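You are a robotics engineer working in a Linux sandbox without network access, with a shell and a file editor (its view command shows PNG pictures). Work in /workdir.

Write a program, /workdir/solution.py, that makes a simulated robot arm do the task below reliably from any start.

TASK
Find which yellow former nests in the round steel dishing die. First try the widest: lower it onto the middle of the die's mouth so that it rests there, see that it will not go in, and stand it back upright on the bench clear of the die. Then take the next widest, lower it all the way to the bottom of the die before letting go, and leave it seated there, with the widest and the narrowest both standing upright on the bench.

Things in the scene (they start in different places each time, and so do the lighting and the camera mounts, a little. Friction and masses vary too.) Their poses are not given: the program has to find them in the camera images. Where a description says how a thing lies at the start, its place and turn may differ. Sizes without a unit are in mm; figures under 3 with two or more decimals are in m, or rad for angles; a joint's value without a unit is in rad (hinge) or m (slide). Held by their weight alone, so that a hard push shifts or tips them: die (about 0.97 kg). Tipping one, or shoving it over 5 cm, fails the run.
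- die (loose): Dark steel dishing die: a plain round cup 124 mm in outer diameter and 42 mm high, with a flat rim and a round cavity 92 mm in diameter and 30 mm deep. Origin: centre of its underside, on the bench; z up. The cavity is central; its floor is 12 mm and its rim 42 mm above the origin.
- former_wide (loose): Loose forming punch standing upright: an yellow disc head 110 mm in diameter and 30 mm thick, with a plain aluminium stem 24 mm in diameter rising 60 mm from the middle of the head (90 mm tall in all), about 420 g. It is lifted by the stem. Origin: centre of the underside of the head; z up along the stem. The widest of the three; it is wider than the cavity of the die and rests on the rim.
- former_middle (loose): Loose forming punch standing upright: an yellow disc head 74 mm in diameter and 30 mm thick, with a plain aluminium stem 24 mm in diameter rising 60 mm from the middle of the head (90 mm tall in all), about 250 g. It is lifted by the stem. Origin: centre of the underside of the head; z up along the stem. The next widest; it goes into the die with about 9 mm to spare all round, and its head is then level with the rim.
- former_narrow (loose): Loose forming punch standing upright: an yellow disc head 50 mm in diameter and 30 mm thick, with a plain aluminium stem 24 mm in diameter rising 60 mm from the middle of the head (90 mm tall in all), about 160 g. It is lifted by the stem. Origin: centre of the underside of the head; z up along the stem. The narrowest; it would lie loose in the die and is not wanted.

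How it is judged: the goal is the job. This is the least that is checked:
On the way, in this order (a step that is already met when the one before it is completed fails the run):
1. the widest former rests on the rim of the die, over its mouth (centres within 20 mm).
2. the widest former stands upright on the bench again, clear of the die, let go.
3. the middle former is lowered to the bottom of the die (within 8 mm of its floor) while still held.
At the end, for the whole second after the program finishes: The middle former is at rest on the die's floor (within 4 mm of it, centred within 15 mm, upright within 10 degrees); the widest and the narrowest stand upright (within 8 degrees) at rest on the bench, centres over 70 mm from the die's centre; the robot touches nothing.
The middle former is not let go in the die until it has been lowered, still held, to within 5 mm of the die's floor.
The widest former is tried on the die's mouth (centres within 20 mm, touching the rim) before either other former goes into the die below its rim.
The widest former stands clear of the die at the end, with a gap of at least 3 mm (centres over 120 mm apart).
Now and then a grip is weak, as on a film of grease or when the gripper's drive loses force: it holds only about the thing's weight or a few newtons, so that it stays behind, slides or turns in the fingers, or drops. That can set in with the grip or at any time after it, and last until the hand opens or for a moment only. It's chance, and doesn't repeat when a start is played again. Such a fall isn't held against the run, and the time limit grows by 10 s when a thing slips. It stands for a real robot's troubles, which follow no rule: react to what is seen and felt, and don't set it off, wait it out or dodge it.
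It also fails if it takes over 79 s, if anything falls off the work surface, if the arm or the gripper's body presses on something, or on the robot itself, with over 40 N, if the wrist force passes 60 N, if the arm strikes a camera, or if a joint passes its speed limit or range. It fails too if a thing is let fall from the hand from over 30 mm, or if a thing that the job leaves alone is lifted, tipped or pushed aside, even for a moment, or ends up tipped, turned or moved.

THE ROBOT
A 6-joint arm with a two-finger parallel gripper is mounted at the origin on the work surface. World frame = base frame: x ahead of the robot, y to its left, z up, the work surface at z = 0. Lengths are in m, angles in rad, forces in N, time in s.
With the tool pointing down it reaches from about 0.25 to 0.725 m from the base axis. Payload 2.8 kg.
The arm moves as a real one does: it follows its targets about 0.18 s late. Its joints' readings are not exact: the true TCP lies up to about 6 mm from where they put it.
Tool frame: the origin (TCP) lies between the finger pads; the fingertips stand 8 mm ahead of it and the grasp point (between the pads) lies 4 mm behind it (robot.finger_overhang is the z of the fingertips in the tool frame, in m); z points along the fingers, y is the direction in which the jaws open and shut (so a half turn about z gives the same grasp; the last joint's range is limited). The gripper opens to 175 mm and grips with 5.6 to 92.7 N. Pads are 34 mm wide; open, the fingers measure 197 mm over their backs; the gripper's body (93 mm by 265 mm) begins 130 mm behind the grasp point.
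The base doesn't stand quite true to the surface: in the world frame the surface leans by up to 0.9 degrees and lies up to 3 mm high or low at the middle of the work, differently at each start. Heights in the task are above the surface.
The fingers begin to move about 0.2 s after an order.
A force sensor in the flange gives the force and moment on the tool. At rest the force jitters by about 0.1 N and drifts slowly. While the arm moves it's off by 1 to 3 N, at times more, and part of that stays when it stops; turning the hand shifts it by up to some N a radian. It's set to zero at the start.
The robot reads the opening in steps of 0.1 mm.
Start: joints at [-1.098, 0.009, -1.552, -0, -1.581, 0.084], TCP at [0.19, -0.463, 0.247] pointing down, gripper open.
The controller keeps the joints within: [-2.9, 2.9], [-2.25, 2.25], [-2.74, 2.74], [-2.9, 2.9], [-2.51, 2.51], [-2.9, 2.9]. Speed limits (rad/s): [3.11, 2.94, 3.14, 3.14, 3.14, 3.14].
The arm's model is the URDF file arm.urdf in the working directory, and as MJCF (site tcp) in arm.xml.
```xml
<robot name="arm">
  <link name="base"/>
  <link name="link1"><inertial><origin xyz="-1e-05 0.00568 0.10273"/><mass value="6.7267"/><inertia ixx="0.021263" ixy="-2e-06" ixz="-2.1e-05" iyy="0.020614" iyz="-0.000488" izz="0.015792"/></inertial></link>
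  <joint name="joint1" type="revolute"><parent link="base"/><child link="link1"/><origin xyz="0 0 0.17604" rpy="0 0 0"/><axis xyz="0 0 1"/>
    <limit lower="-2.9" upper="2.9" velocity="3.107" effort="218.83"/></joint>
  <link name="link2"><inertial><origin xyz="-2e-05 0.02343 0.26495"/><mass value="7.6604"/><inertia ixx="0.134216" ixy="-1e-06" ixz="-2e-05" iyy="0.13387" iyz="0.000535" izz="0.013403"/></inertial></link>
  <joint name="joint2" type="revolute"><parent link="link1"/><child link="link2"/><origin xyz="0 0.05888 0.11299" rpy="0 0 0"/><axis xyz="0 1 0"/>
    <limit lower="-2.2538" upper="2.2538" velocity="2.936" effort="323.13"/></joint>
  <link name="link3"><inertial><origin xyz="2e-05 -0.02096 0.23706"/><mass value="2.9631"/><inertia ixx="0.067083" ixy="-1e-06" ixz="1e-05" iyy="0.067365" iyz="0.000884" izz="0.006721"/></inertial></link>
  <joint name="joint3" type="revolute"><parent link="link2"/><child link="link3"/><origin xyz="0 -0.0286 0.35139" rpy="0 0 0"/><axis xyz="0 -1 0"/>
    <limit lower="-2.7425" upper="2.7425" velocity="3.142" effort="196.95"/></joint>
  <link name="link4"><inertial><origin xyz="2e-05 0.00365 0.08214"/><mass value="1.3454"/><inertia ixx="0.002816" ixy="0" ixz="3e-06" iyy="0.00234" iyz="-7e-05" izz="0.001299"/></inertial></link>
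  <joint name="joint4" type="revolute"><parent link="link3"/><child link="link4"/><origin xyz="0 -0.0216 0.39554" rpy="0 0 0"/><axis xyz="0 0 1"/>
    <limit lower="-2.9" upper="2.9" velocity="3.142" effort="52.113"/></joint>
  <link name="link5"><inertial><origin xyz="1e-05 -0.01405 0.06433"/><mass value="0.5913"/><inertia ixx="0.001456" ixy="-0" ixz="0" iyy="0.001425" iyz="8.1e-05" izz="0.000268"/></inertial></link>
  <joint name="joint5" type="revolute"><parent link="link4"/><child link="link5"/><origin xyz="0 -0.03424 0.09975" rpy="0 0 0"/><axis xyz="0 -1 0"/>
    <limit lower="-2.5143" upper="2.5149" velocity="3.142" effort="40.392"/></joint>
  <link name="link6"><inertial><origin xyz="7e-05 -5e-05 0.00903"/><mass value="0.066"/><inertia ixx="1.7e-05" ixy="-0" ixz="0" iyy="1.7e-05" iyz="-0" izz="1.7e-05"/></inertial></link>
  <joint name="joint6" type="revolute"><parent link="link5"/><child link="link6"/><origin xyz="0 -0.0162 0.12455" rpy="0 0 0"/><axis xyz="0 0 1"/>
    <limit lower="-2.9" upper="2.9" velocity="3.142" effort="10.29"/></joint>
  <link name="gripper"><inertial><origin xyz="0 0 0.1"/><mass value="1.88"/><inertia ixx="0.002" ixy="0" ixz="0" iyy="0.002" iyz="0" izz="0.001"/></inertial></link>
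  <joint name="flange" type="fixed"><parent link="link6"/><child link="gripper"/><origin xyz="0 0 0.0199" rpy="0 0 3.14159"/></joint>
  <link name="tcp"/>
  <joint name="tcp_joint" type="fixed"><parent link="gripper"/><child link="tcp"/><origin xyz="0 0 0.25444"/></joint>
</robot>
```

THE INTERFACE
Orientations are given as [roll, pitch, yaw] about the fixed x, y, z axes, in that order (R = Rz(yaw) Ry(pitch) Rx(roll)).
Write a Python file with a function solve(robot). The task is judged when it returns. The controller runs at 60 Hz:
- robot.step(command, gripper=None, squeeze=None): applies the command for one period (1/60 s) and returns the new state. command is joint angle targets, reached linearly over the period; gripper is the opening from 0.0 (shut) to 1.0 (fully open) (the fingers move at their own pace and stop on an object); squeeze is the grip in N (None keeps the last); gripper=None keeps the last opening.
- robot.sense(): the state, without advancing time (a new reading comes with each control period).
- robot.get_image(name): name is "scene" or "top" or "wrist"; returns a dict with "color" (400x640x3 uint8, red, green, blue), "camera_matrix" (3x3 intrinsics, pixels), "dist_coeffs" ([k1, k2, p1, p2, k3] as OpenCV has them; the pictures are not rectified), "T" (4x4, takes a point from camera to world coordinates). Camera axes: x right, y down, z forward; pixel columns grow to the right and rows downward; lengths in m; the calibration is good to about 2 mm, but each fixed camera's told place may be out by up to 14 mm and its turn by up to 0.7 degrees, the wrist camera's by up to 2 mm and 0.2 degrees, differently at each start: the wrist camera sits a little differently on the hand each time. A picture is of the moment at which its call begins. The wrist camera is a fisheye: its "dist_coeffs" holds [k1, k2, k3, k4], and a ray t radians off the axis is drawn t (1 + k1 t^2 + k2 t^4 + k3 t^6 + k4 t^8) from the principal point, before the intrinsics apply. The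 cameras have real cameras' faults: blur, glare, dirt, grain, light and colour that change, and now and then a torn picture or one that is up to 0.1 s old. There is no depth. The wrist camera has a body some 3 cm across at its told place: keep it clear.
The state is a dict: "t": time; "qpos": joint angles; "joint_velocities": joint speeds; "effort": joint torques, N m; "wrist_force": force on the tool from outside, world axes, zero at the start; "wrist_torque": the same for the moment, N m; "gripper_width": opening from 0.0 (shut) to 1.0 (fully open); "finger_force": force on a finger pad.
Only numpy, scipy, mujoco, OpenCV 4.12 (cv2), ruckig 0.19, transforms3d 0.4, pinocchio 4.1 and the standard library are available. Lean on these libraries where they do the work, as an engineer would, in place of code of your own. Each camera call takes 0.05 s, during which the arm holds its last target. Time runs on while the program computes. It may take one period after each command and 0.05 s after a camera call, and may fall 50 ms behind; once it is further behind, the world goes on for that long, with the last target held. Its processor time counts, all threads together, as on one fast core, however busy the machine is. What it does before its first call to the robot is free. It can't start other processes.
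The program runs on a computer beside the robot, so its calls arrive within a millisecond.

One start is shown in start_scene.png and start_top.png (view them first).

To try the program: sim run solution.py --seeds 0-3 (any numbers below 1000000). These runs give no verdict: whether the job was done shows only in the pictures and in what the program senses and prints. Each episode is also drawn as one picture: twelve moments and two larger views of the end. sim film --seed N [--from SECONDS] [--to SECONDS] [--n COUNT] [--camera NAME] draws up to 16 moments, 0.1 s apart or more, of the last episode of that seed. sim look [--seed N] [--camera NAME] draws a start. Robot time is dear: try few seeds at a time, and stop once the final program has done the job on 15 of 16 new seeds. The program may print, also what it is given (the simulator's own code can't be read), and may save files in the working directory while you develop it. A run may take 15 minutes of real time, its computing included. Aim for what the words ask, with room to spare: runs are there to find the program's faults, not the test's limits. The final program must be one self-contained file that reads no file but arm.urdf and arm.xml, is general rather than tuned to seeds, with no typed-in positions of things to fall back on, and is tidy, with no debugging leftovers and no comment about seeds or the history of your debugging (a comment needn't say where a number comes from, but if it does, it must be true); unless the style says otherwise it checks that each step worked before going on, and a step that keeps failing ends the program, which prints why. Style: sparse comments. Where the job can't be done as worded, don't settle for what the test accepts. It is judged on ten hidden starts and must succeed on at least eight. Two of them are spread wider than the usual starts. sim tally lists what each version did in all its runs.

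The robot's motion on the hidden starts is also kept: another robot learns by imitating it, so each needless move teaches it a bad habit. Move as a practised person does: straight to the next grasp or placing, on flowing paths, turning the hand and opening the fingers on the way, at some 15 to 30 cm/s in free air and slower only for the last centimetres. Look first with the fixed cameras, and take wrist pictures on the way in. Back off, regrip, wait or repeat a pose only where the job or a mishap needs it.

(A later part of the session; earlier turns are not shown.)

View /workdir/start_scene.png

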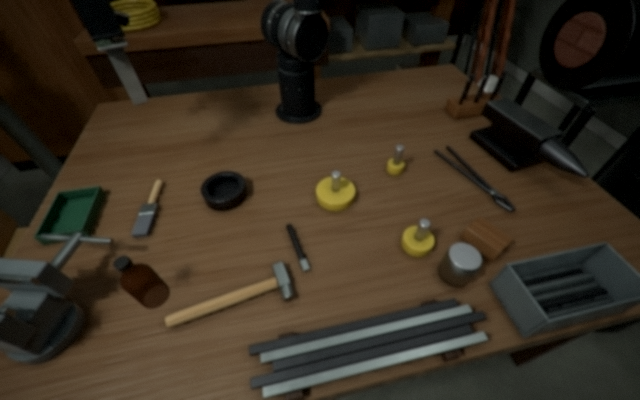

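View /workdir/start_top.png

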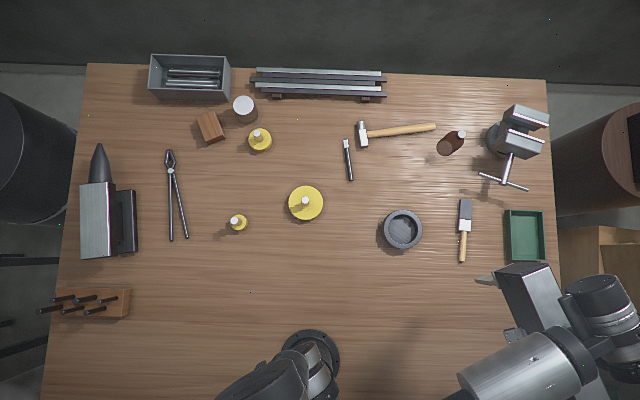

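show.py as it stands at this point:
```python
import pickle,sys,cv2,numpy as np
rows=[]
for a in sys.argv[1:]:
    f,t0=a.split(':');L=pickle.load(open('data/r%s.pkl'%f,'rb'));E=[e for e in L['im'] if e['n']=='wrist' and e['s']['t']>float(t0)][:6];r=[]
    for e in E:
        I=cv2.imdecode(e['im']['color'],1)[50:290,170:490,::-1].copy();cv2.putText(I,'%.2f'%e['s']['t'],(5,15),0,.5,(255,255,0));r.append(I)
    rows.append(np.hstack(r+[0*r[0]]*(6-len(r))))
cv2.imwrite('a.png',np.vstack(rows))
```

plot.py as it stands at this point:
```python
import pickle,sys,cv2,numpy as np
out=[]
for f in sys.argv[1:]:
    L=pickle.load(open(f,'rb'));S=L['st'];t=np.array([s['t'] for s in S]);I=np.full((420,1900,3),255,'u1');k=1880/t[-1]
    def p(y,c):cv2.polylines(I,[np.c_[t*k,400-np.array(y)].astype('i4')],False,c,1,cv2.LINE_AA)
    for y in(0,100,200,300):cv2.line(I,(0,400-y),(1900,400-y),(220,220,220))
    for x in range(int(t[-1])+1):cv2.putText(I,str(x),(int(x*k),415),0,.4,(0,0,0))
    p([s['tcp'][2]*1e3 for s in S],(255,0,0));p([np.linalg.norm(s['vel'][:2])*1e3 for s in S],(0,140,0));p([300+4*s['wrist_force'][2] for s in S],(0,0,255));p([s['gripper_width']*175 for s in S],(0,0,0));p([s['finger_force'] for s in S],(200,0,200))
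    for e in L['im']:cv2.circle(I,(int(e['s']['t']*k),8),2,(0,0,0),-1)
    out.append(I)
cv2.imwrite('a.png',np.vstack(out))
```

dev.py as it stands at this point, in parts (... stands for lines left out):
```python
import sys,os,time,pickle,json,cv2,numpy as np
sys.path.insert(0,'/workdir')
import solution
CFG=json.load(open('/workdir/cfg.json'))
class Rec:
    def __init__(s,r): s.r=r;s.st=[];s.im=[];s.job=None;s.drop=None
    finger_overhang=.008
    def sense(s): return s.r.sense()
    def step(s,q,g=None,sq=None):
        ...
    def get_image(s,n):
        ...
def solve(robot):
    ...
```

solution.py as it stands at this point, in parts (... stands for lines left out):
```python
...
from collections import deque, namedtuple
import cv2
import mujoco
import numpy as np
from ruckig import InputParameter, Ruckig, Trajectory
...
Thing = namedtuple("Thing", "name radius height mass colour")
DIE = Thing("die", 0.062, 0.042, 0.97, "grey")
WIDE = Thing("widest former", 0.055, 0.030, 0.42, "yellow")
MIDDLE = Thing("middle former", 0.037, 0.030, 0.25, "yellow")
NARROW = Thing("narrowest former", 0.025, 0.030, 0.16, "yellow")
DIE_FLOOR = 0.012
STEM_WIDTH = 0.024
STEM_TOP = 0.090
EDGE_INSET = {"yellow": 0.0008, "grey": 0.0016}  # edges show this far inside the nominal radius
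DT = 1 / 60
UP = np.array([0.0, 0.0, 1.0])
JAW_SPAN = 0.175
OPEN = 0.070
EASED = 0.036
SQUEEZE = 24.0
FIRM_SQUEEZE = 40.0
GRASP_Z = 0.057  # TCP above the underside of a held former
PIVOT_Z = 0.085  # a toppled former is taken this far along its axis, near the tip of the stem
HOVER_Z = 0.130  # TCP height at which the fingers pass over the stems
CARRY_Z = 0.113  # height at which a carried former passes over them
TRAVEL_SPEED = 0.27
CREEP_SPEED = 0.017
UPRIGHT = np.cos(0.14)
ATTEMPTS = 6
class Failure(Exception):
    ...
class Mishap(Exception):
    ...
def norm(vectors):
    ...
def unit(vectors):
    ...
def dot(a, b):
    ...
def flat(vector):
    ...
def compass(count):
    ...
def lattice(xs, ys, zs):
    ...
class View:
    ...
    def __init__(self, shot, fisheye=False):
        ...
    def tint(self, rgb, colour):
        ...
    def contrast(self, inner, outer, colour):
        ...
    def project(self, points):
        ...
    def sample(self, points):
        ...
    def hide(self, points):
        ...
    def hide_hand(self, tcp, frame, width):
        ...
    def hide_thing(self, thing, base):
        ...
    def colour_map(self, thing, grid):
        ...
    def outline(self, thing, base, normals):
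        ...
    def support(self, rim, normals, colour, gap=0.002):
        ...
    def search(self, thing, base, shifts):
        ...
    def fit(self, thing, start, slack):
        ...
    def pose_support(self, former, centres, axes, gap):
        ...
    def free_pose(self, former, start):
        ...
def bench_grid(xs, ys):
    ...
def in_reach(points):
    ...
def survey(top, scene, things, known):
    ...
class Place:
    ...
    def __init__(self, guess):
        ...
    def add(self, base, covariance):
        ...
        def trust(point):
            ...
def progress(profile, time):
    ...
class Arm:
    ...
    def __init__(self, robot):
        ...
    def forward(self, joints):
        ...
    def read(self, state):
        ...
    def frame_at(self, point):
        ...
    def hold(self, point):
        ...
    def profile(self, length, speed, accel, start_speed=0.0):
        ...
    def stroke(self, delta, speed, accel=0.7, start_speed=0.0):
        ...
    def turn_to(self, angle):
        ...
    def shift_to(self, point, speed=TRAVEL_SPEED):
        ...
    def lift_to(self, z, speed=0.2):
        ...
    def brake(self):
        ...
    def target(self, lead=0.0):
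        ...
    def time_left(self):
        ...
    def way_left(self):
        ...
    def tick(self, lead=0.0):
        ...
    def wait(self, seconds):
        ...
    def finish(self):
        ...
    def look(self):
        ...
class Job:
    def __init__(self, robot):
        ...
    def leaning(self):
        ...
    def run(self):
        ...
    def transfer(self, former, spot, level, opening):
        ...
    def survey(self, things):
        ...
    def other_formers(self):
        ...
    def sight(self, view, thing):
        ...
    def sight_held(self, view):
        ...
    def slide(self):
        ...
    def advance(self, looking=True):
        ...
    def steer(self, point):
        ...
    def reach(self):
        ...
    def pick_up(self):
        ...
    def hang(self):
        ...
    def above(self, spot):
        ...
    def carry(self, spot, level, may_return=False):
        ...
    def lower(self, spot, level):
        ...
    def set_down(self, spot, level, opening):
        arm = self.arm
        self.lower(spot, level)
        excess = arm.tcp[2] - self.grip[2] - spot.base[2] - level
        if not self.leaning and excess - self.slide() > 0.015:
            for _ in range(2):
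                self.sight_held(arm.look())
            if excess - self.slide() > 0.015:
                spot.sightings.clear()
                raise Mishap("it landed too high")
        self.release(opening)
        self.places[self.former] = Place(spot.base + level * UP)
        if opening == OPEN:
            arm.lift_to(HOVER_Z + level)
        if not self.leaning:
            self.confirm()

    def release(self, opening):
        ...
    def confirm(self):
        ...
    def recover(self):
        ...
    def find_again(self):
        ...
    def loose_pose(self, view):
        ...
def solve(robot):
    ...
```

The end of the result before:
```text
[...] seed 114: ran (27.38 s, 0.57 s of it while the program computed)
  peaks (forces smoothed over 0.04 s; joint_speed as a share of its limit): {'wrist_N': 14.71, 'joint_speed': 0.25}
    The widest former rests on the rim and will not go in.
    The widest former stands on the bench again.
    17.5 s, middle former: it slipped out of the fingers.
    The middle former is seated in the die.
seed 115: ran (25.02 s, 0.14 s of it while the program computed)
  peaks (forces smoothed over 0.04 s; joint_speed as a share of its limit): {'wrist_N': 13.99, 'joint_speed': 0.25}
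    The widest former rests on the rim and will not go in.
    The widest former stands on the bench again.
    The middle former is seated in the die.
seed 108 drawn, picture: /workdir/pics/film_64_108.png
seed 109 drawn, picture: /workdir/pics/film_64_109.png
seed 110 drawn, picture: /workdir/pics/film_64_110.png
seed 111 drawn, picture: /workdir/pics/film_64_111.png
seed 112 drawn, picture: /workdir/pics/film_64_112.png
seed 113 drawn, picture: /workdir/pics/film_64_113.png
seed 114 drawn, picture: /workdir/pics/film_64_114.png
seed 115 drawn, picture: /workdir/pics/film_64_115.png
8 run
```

```bash
cd /workdir; python - <<'E'
import cv2,glob,numpy as np
F=sorted(glob.glob('pics/film_56_*')+glob.glob('pics/film_64_*'));T=[]
for f in F:
    I=cv2.imread(f);a=cv2.resize(I[450+40:675-20,900+20:1200-40],(360,248));w=cv2.resize(I[675+165:675+289,245:369],(248,248))
    t=np.hstack([a,w]);cv2.putText(t,f[-7:-4],(5,20),0,.7,(255,255,0),2);T.append(t)
T+=[0*T[0]]*2
cv2.imwrite('a.png',np.vstack([np.hstack(T[i:i+3]) for i in range(0,18,3)]))
E
sim film --seed 103 --from 22.5 --to 31 --n 16 --camera wrist
```

View /workdir/a.png

View /workdir/pics/film_56_103.png

```text
picture: /workdir/pics/part_2_103.png
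```

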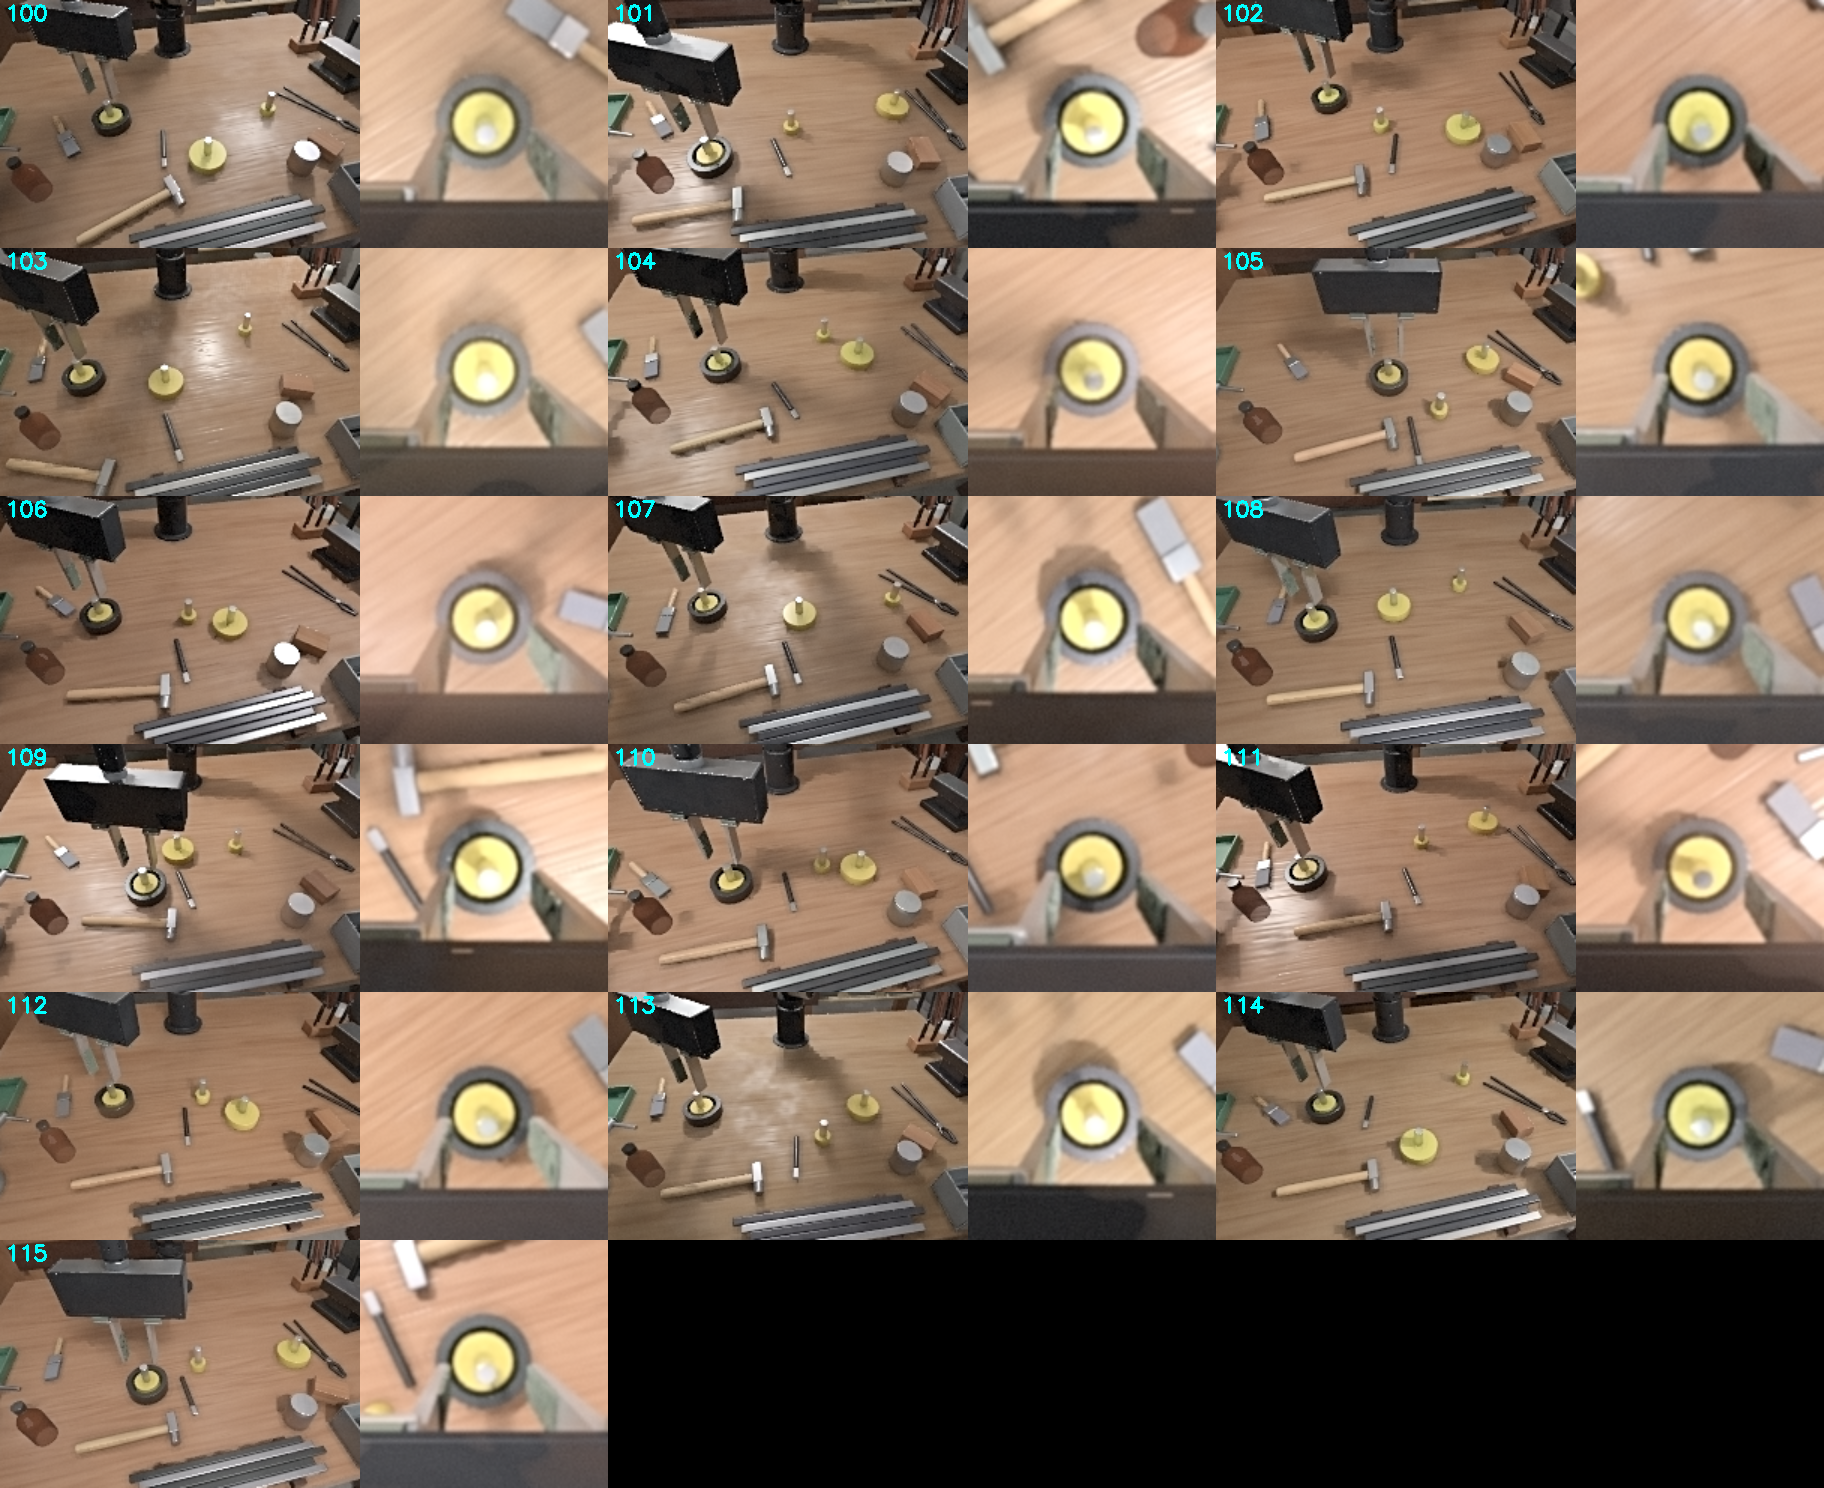

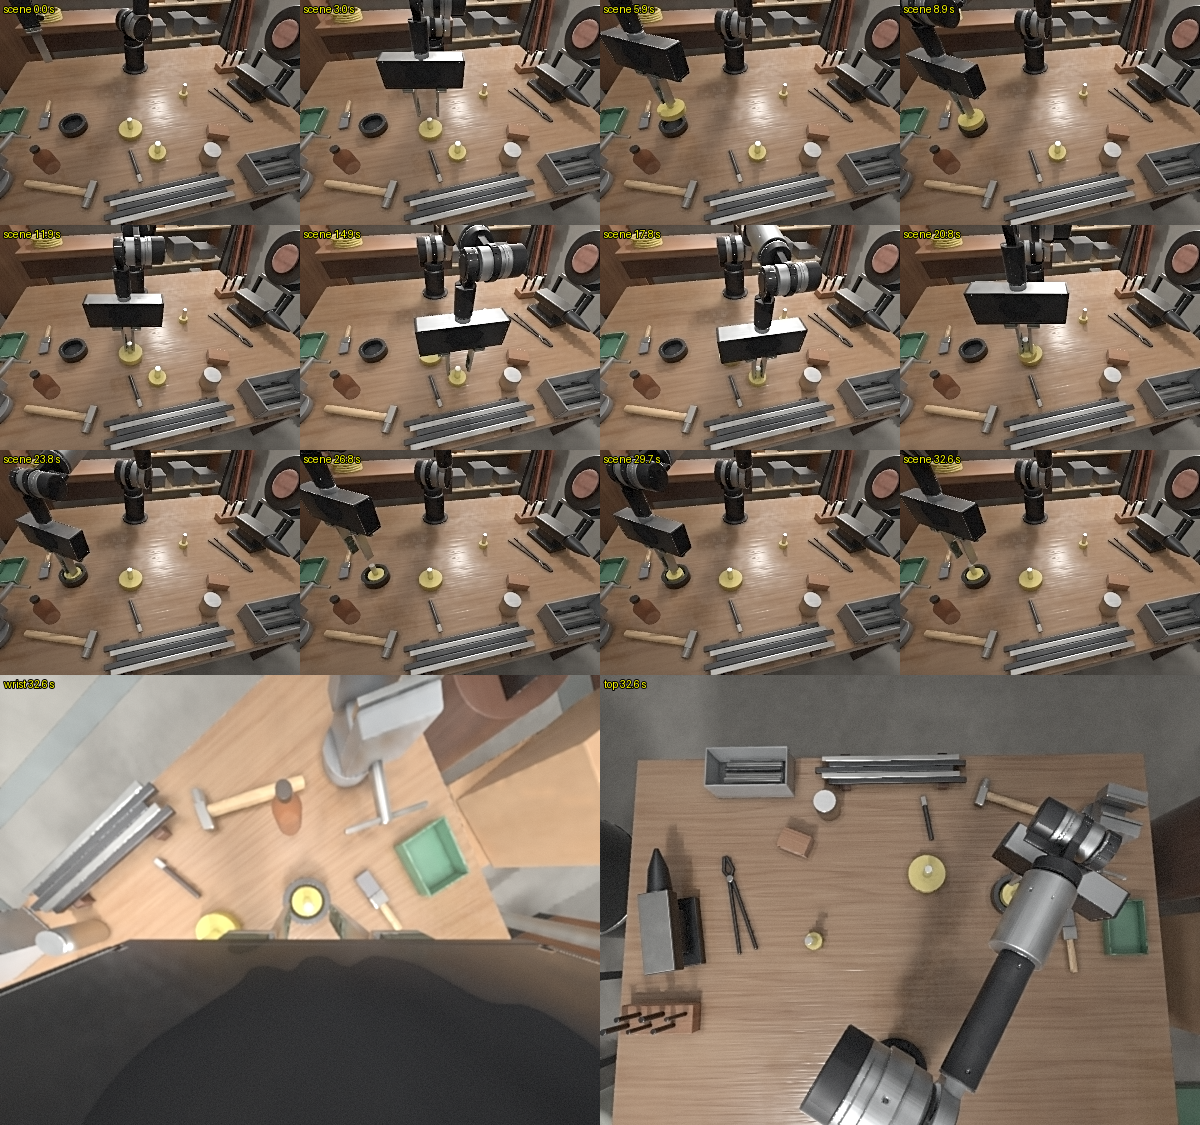

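```bash
cd /workdir; echo '{}' > cfg.json; sed 's/^import solution/import dbg as solution/' dev.py > dev2.py; sim run dev2.py --seeds 103 | tee o.txt; f=$(grep -o 'r[0-9]*\.pkl' o.txt | tr -dc 0-9); t=$(grep contact o.txt | sed -n 3p | awk '{print $2-1.5}'); python show.py $f:$t $f:14
```

View /workdir/a.png

```text
seed 103: ran (22.67 s, 0.24 s of it while the program computed)
  peaks (forces smoothed over 0.04 s; joint_speed as a share of its limit): {'wrist_N': 14.93, 'joint_speed': 0.25}
  printed:
    contact 7.73 -0.0012 [3, 3, 4, 2, 1, 2]
    confirm [ 0.0006  0.0018 -0.0037]
    The widest former rests on the rim and will not go in.
    contact 12.43 0.0014 [4, 4, 3, 3, 5, 4, 4]
    confirm [-0.      0.0002 -0.0032]
    The widest former stands on the bench again.
    contact 19.98 0.0006 [2, 5, 7, 7, 6, 5, 3, 2]
    confirm [-0.0003 -0.0004 -0.0055]
    The middle former is seated in the die.
    die [ 0.492 -0.348  0.   ] [ 0.4882 -0.3647 -0.0021] 13
    widest former [ 0.568 -0.084  0.   ] [ 0.5642 -0.1002 -0.0016] 4
    middle former [0.712 0.012 0.   ] [ 7.095e-01 -6.600e-03  2.000e-04] 5
    narrowest former [0.372 0.252 0.   ] [0.3682 0.2353 0.    ] 0
    data/r1799225994162.pkl
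seed 103 drawn, picture: /workdir/pics/film_65_103.png
1 run
```

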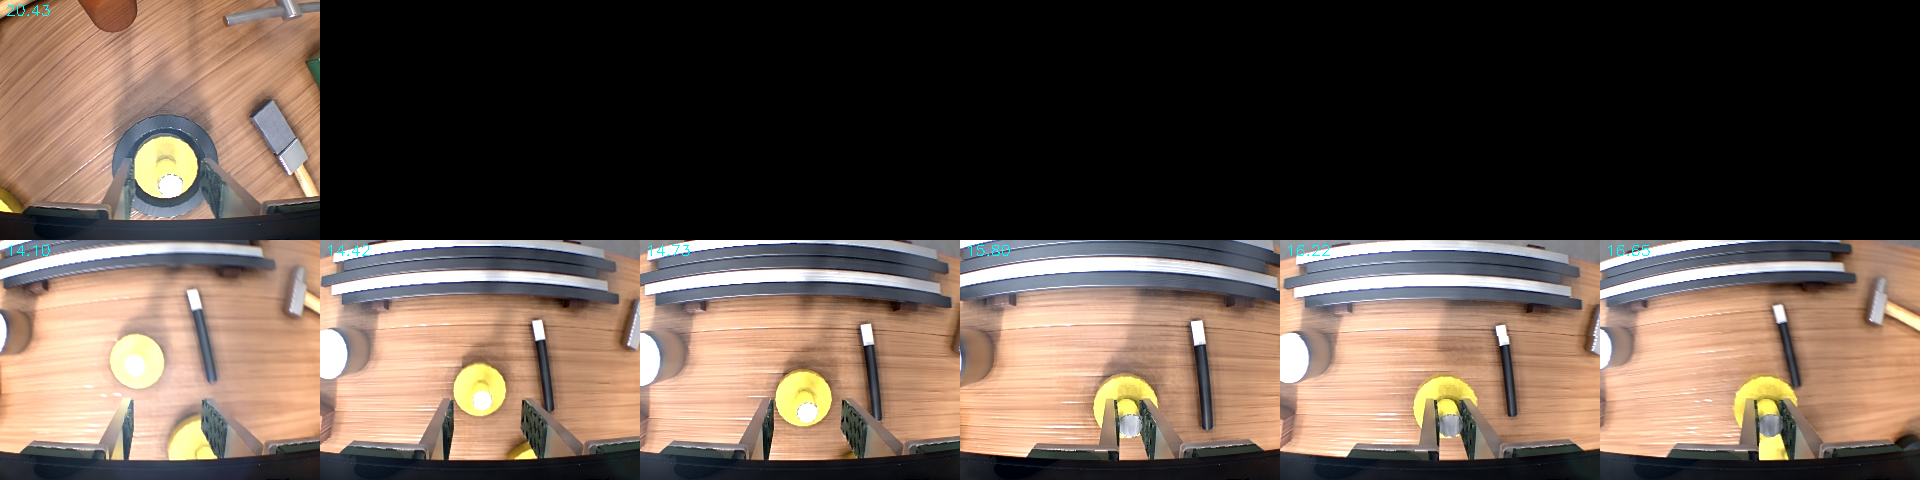

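View /workdir/pics/part_2_103.png

```bash
cd /workdir; python - <<'E'
import pickle,glob,cv2,numpy as np,solution as M
for f in sorted(glob.glob('data/r*.pkl'))[-24:]:
    L=pickle.load(open(f,'rb'));d=L['homes']['die'][0]+[0,0,.012];o=[]
    for e in L['im'][-22:]:
        if e['n']=='wrist' and e['grip'] is None and e['former'][0]=='m' and np.linalg.norm((e['tcp']-d)[:2])<.015:
            v=M.View(dict(e['im'],color=cv2.imdecode(e['im']['color'],1)),True);v.hide_hand(e['tcp'],e['R'],e['s']['gripper_width']*.175)
            st=np.arange(-.038,.0381,.002);sh=M.lattice(st,st,0.);r=v.fit(M.MIDDLE,v.search(M.MIDDLE,d,sh[M.norm(sh)<=.038]),(1,1,.01))
            o.append((round(e['tcp'][2]*1e3),r and ((r[0]-d)*1e3).round().astype(int).tolist()))
    print(f[-10:-4],o)
E
```

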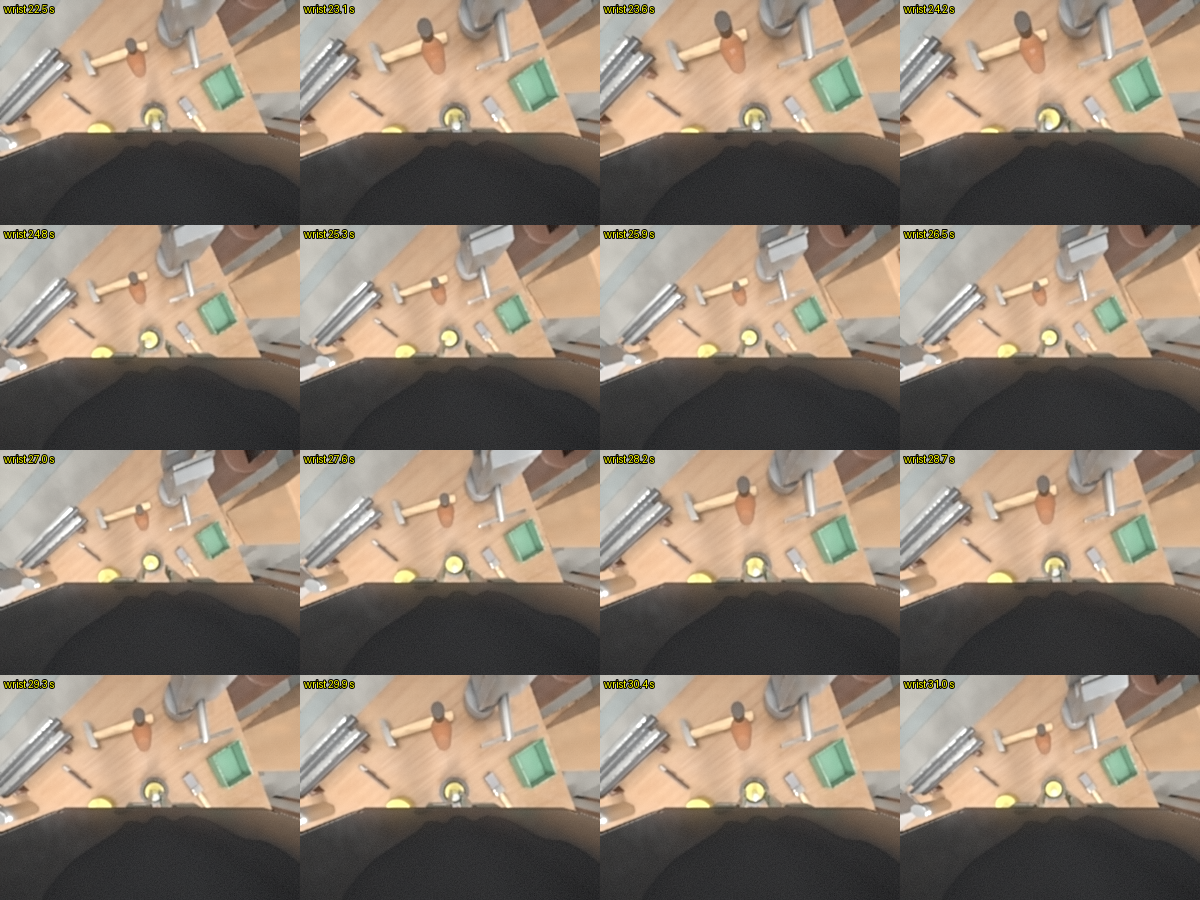

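```text
010405 [(74, [0, 0, 2])]
027913 [(73, [-1, 0, -2])]
228615 [(74, [-1, 1, 0])]
244263 []
275249 [(159, None)]
365566 []
397710 [(159, None), (71, [0, 0, -4])]
401607 [(159, None), (73, [0, 0, -2])]
450617 [(72, [0, 0, -3])]
476467 [(67, [0, 0, 0])]
476571 [(67, [0, -1, -2])]
477633 [(72, [0, 0, -6])]
483281 [(69, [0, 0, -2])]
499666 [(73, [0, 0, -2])]
501136 [(64, [0, 0, -4])]
503913 [(73, [0, 0, -2])]
509583 [(62, [0, 0, -8])]
571945 [(72, [0, 0, -2])]
595383 [(78, [0, -1, -4])]
633318 [(64, [0, 0, -7])]
662554 [(75, [1, 0, -2])]
769918 [(160, [0, -1, -3]), (160, [0, -1, -3]), (160, [0, -1, -3]), (159, [0, -1, -3]), (143, [0, -1, -5]), (109, [0, -1, -3]), (67, [0, 0, -4])]
798565 [(67, [2, 2, -2])]
994162 [(69, [0, 0, -5])]
```

```bash
cd /workdir; python - <<'E'
import cv2,numpy as np
I=cv2.imread('pics/part_2_103.png');T=[cv2.resize(I[r*225+92:r*225+136,c*300+130:c*300+174],(300,300),interpolation=cv2.INTER_CUBIC) for r in range(4) for c in range(4)]
cv2.imwrite('a.png',np.vstack([np.hstack(T[i:i+4]) for i in range(0,16,4)]))
E
```

View /workdir/a.png

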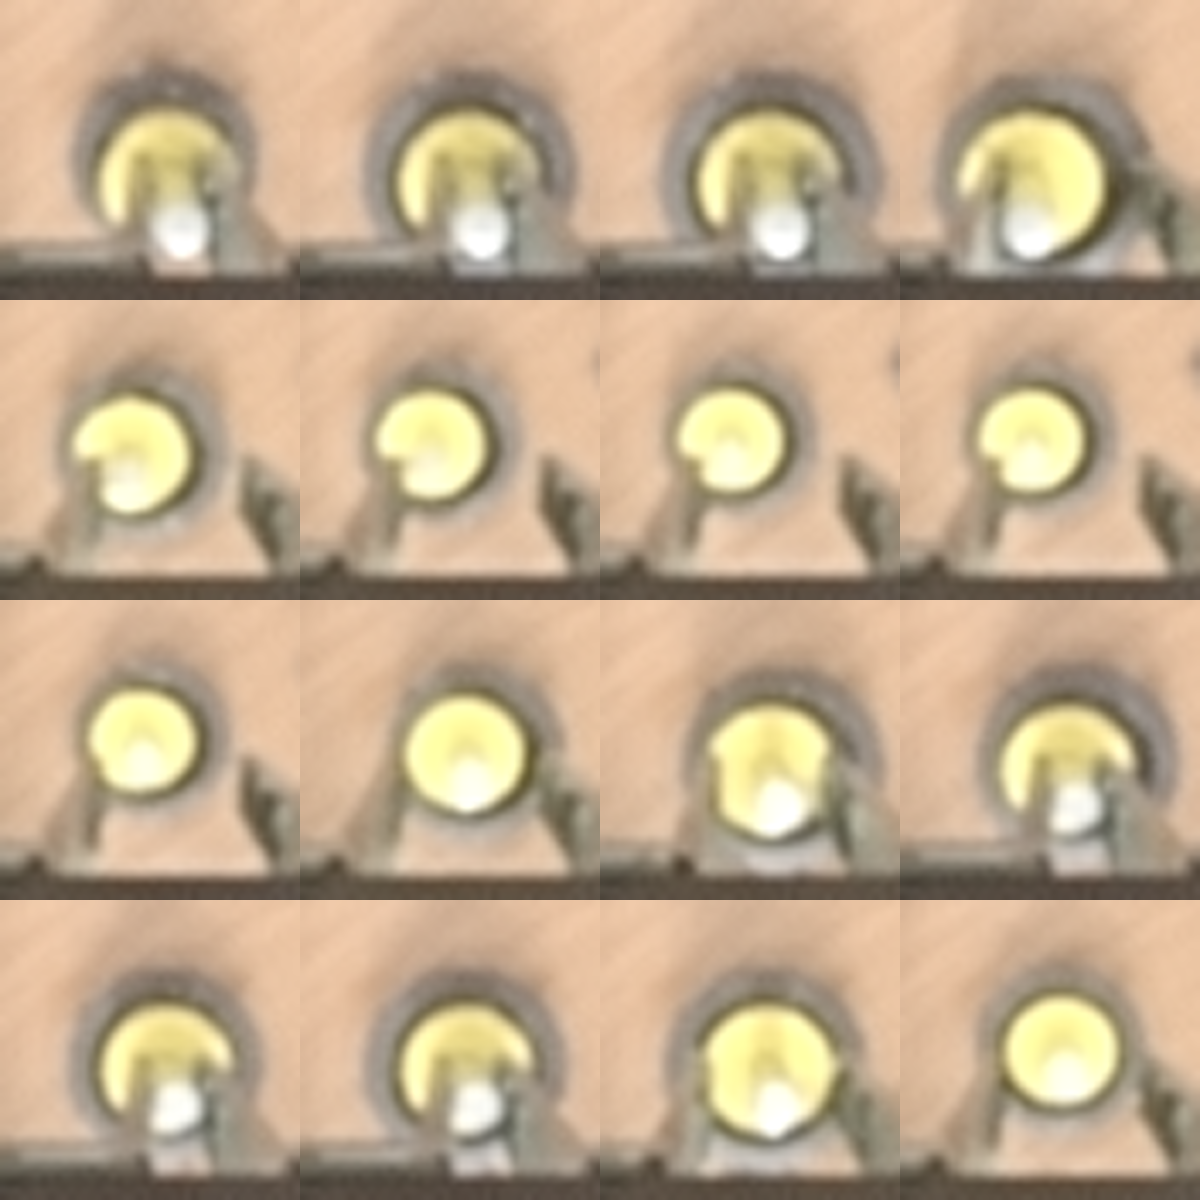

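```bash
cd /workdir; python - <<'E'
s=open('solution.py').read()
a='''                raise Mishap("it landed too high")
'''
assert a in s
s=s.replace(a,a+'''        grasp_height = spot.base[2] + level + GRASP_Z
        if not self.leaning and arm.tcp[2] < grasp_height - 0.01:
            # Fingers that have slid down to the head would catch the die's rim as they open.
            self.release(EASED)
            arm.lift_to(grasp_height)
            arm.finish()
''')
open('solution.py','w').write(s)
E
echo '{"drop":"j.former.name[0]==\"m\"","w":25,"len":1.9}' > cfg.json; sim run dev.py --seeds 103 | tee o.txt
echo '{"drop":"j.former.name[0]==\"m\" and dd<.01 and a.tcp[2]<.085","w":25,"len":1.5}' > cfg.json; sim run dev.py --seeds 25 | tee -a o.txt; python plot.py $(grep -o 'data/r.*pkl' o.txt)
```

View /workdir/a.png

```text
seed 103: ran (25.65 s, 0.22 s of it while the program computed)
  peaks (forces smoothed over 0.04 s; joint_speed as a share of its limit): {'wrist_N': 15.98, 'joint_speed': 0.25}
  printed:
    The widest former rests on the rim and will not go in.
    The widest former stands on the bench again.
    ** forced drop at 15.4333 [ 0.71  -0.007  0.06 ]
    15.7 s, middle former: the grip gives way.
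    The middle former is seated in the die.
    die [ 0.492 -0.348  0.   ] [ 0.4882 -0.3648 -0.0022] 12
    widest former [ 0.568 -0.084  0.   ] [ 0.5645 -0.1002 -0.0007] 4
    middle former [0.712 0.012 0.   ] [ 7.095e-01 -6.600e-03  4.000e-04] 5
    narrowest former [0.372 0.252 0.   ] [0.3682 0.2352 0.    ] 0
    data/r1799226200541.pkl
seed 103 drawn, picture: /workdir/pics/film_66_103.png
1 run
seed 25: ran (24.12 s, 0.2 s of it while the program computed)
  peaks (forces smoothed over 0.04 s; joint_speed as a share of its limit): {'wrist_N': 15.0, 'joint_speed': 0.22}
  printed:
    The widest former rests on the rim and will not go in.
    The widest former stands on the bench again.
    ** forced drop at 19.9833 [ 0.364 -0.288  0.085]
    The middle former is seated in the die.
    die [ 0.356 -0.296  0.   ] [ 0.3643 -0.2859  0.0033] 13
    widest former [0.516 0.056 0.   ] [ 0.5225  0.062  -0.    ] 4
    middle former [0.48  0.216 0.   ] [ 0.4882  0.2215 -0.0024] 5
    narrowest former [ 0.52  -0.096  0.   ] [ 0.5283 -0.0859  0.    ] 0
    data/r1799226227485.pkl
seed 25 drawn, picture: /workdir/pics/film_67_25.png
1 run
```

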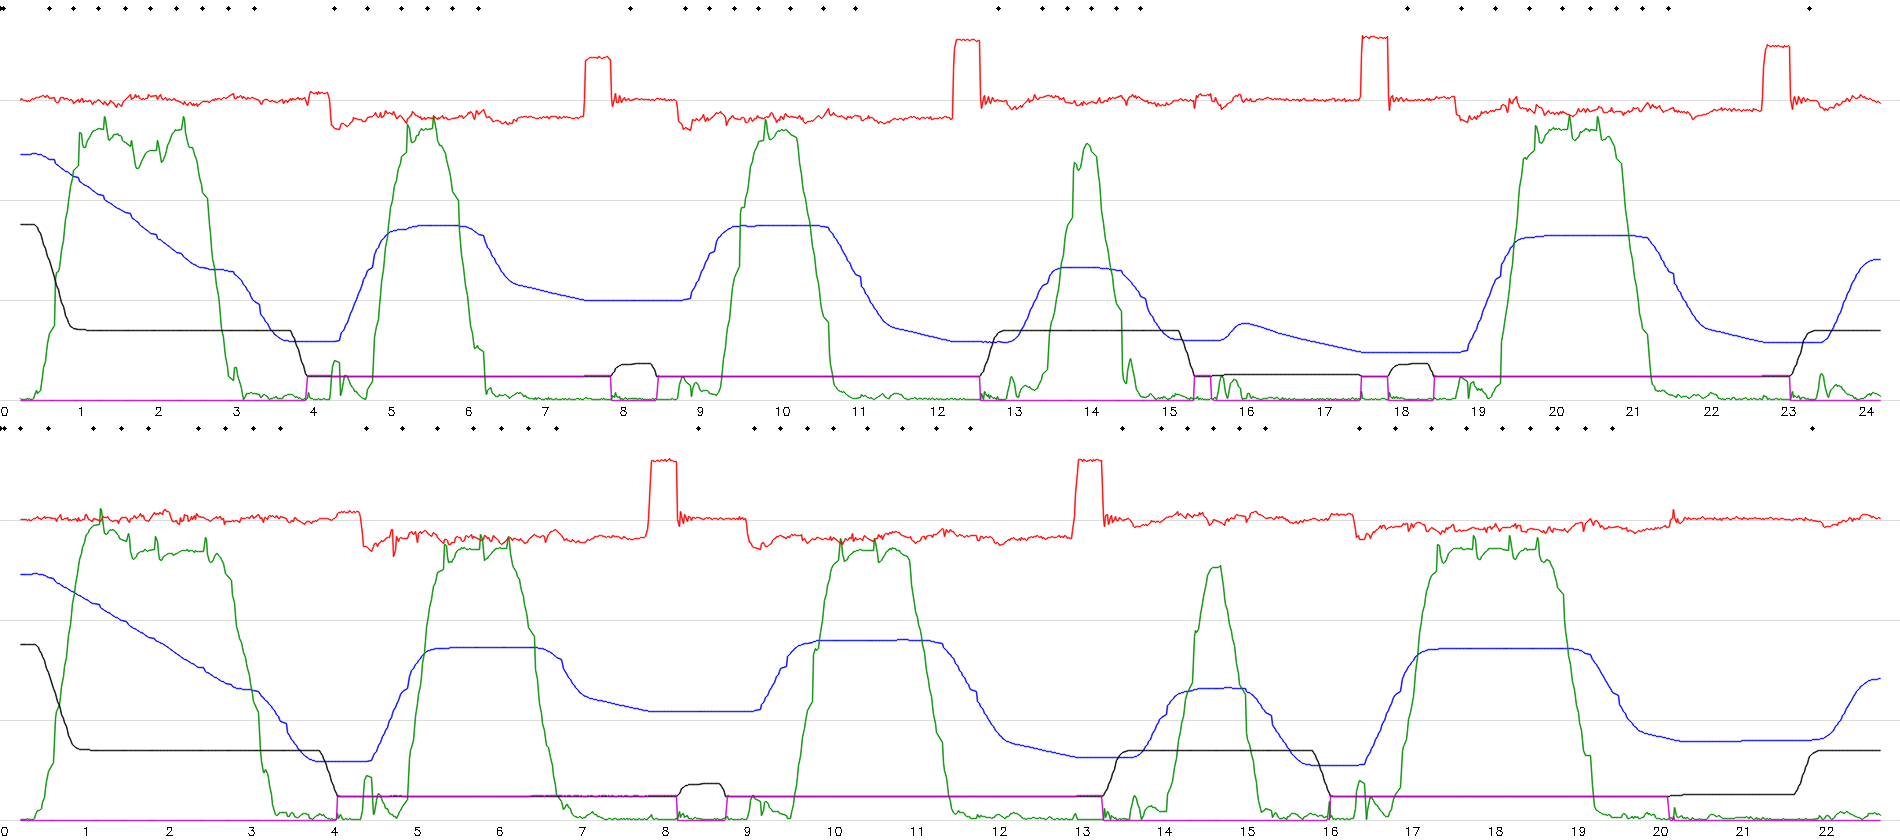

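```bash
cd /workdir; echo '{"drop":"j.former.name[0]==\"m\"","w":25,"len":2.8}' > cfg.json; sim run dev.py --seeds 103 | tee o.txt | grep -v '\[ *[0-9]'; python - <<'E'
import pickle,re
L=pickle.load(open(re.search('data/r.*pkl',open('o.txt').read())[0],'rb'))
print(' '.join('%.1f:z%d/w%d'%(s['t'],s['tcp'][2]*1e3,s['gripper_width']*175) for s in L['st'][::14] if 16.5<s['t']<21))
E
md5sum solution.py; sim run solution.py --seeds 200-207 | grep -v 'printed\|The wid\|drawn'; sim run solution.py --seeds 208-215 | grep -v 'printed\|The wid\|drawn'
```

```text
seed 103: ran (27.24 s, 0.23 s of it while the program computed)
  peaks (forces smoothed over 0.04 s; joint_speed as a share of its limit): {'wrist_N': 15.38, 'joint_speed': 0.25}
  printed:
    The widest former rests on the rim and will not go in.
    The widest former stands on the bench again.
    15.7 s, middle former: the grip gives way.
    The middle former is seated in the die.
    data/r1799226268556.pkl
seed 103 drawn, picture: /workdir/pics/film_68_103.png
1 run
16.6:z65/w25 16.8:z60/w25 17.1:z56/w25 17.3:z52/w25 17.5:z48/w25 17.8:z44/w25 18.0:z40/w25 18.2:z36/w25 18.5:z33/w25 18.7:z33/w23 18.9:z33/w35 19.2:z34/w36 19.4:z49/w36 19.6:z55/w36 19.9:z55/w36 20.1:z55/w23 20.4:z57/w23 20.7:z90/w23 20.9:z145/w23
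5af0e9eada6e6b0745b6af73a3fcd8e7  solution.py
seed 200: ran (31.52 s, 2.26 s of it while the program computed)
  peaks (forces smoothed over 0.04 s; joint_speed as a share of its limit): {'wrist_N': 11.11, 'joint_speed': 0.25}
    17.2 s, middle former: the wrist camera does not show it where it should stand.
    Stopped: the middle former cannot be found again.
seed 201: ran (23.67 s, 0.12 s of it while the program computed)
  peaks (forces smoothed over 0.04 s; joint_speed as a share of its limit): {'wrist_N': 14.94, 'joint_speed': 0.2}
    The middle former is seated in the die.
seed 202: ran (25.12 s, 0.13 s of it while the program computed)
  peaks (forces smoothed over 0.04 s; joint_speed as a share of its limit): {'wrist_N': 19.66, 'joint_speed': 0.22}
    The middle former is seated in the die.
seed 203: ran (23.87 s, 0.14 s of it while the program computed)
  peaks (forces smoothed over 0.04 s; joint_speed as a share of its limit): {'wrist_N': 16.8, 'joint_speed': 0.27}
    The middle former is seated in the die.
seed 204: ran (28.13 s, 0.15 s of it while the program computed)
  peaks (forces smoothed over 0.04 s; joint_speed as a share of its limit): {'wrist_N': 29.57, 'joint_speed': 0.24}
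    16.1 s, middle former: the grip gives way.
    The middle former is seated in the die.
seed 205: ran (27.58 s, 0.55 s of it while the program computed)
  peaks (forces smoothed over 0.04 s; joint_speed as a share of its limit): {'wrist_N': 24.09, 'joint_speed': 0.22}
    8.3 s, widest former: it slipped out of the fingers.
    The middle former is seated in the die.
seed 206: ran (23.11 s, 0.12 s of it while the program computed)
  peaks (forces smoothed over 0.04 s; joint_speed as a share of its limit): {'wrist_N': 17.91, 'joint_speed': 0.23}
    The middle former is seated in the die.
seed 207: ran (24.01 s, 0.14 s of it while the program computed)
  peaks (forces smoothed over 0.04 s; joint_speed as a share of its limit): {'wrist_N': 14.03, 'joint_speed': 0.24}
    The middle former is seated in the die.
8 run
seed 208: ran (24.72 s, 0.15 s of it while the program computed)
  peaks (forces smoothed over 0.04 s; joint_speed as a share of its limit): {'wrist_N': 19.55, 'joint_speed': 0.25}
    The middle former is seated in the die.
seed 209: ran (22.17 s, 0.14 s of it while the program computed)
  peaks (forces smoothed over 0.04 s; joint_speed as a share of its limit): {'wrist_N': 13.5, 'joint_speed': 0.29}
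    The middle former is seated in the die.
seed 210: ran (23.86 s, 0.14 s of it while the program computed)
  peaks (forces smoothed over 0.04 s; joint_speed as a share of its limit): {'wrist_N': 15.3, 'joint_speed': 0.2}
    The middle former is seated in the die.
seed 211: ran (22.76 s, 0.16 s of it while the program computed)
  peaks (forces smoothed over 0.04 s; joint_speed as a share of its limit): {'wrist_N': 16.62, 'joint_speed': 0.25}
    The middle former is seated in the die.
seed 212: ran (25.37 s, 0.13 s of it while the program computed)
  peaks (forces smoothed over 0.04 s; joint_speed as a share of its limit): {'wrist_N': 12.38, 'joint_speed': 0.23}
    The middle former is seated in the die.
seed 213: ran (24.62 s, 0.14 s of it while the program computed)
  peaks (forces smoothed over 0.04 s; joint_speed as a share of its limit): {'wrist_N': 13.11, 'joint_speed': 0.25}
    The middle former is seated in the die.
seed 214: ran (42.49 s, 0.14 s of it while the program computed)
  peaks (forces smoothed over 0.04 s; joint_speed as a share of its limit): {'wrist_N': 18.49, 'joint_speed': 0.22}
    16.0 s, middle former: it is sliding in the fingers.
    20.9 s, middle former: it is sliding in the fingers.
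    26.5 s, middle former: it is sliding in the fingers.
    30.9 s, middle former: it is sliding in the fingers.
    The middle former is seated in the die.
seed 215: ran (26.19 s, 0.14 s of it while the program computed)
  peaks (forces smoothed over 0.04 s; joint_speed as a share of its limit): {'wrist_N': 11.21, 'joint_speed': 0.26}
    The middle former is seated in the die.
8 run
```

```bash
cd /workdir; echo '{}' > cfg.json; sim run dev.py --seeds 200,214 | tee o.txt; F=($(grep -o 'r[0-9]*\.pkl' o.txt | tr -dc '0-9\n')); python show.py ${F[0]}:13.5 ${F[0]}:17.3 ${F[1]}:13.3 ${F[1]}:15.2
```

View /workdir/a.png

```text
seed 200: ran (31.64 s, 2.46 s of it while the program computed)
  peaks (forces smoothed over 0.04 s; joint_speed as a share of its limit): {'wrist_N': 10.41, 'joint_speed': 0.25}
  printed:
    The widest former rests on the rim and will not go in.
    The widest former stands on the bench again.
    17.5 s, middle former: the wrist camera does not show it where it should stand.
    Stopped: the middle former cannot be found again
    die [ 0.608 -0.332  0.   ] [ 0.6136 -0.3126  0.0019] 0
    widest former [0.692 0.056 0.   ] [0.6944 0.0708 0.0031] 4
    middle former [ 0.576 -0.02   0.   ] [ 0.5816 -0.0006  0.    ] 0
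    narrowest former [0.432 0.284 0.   ] [0.4376 0.3034 0.    ] 0
    data/r1799226448344.pkl
seed 214: ran (22.92 s, 0.23 s of it while the program computed)
  peaks (forces smoothed over 0.04 s; joint_speed as a share of its limit): {'wrist_N': 17.26, 'joint_speed': 0.22}
  printed:
    The widest former rests on the rim and will not go in.
    The widest former stands on the bench again.
    The middle former is seated in the die.
    die [ 0.388 -0.356  0.   ] [ 0.3939 -0.3379 -0.0051] 15
    widest former [ 0.496 -0.092  0.   ] [ 0.5013 -0.0766  0.002 ] 4
    middle former [0.576 0.212 0.   ] [0.576  0.2222 0.0056] 4
    narrowest former [0.636 0.08  0.   ] [0.6419 0.0981 0.    ] 0
    data/r1799226437703.pkl
seed 200 drawn, picture: /workdir/pics/film_86_200.png
seed 214 drawn, picture: /workdir/pics/film_86_214.png
2 run
```

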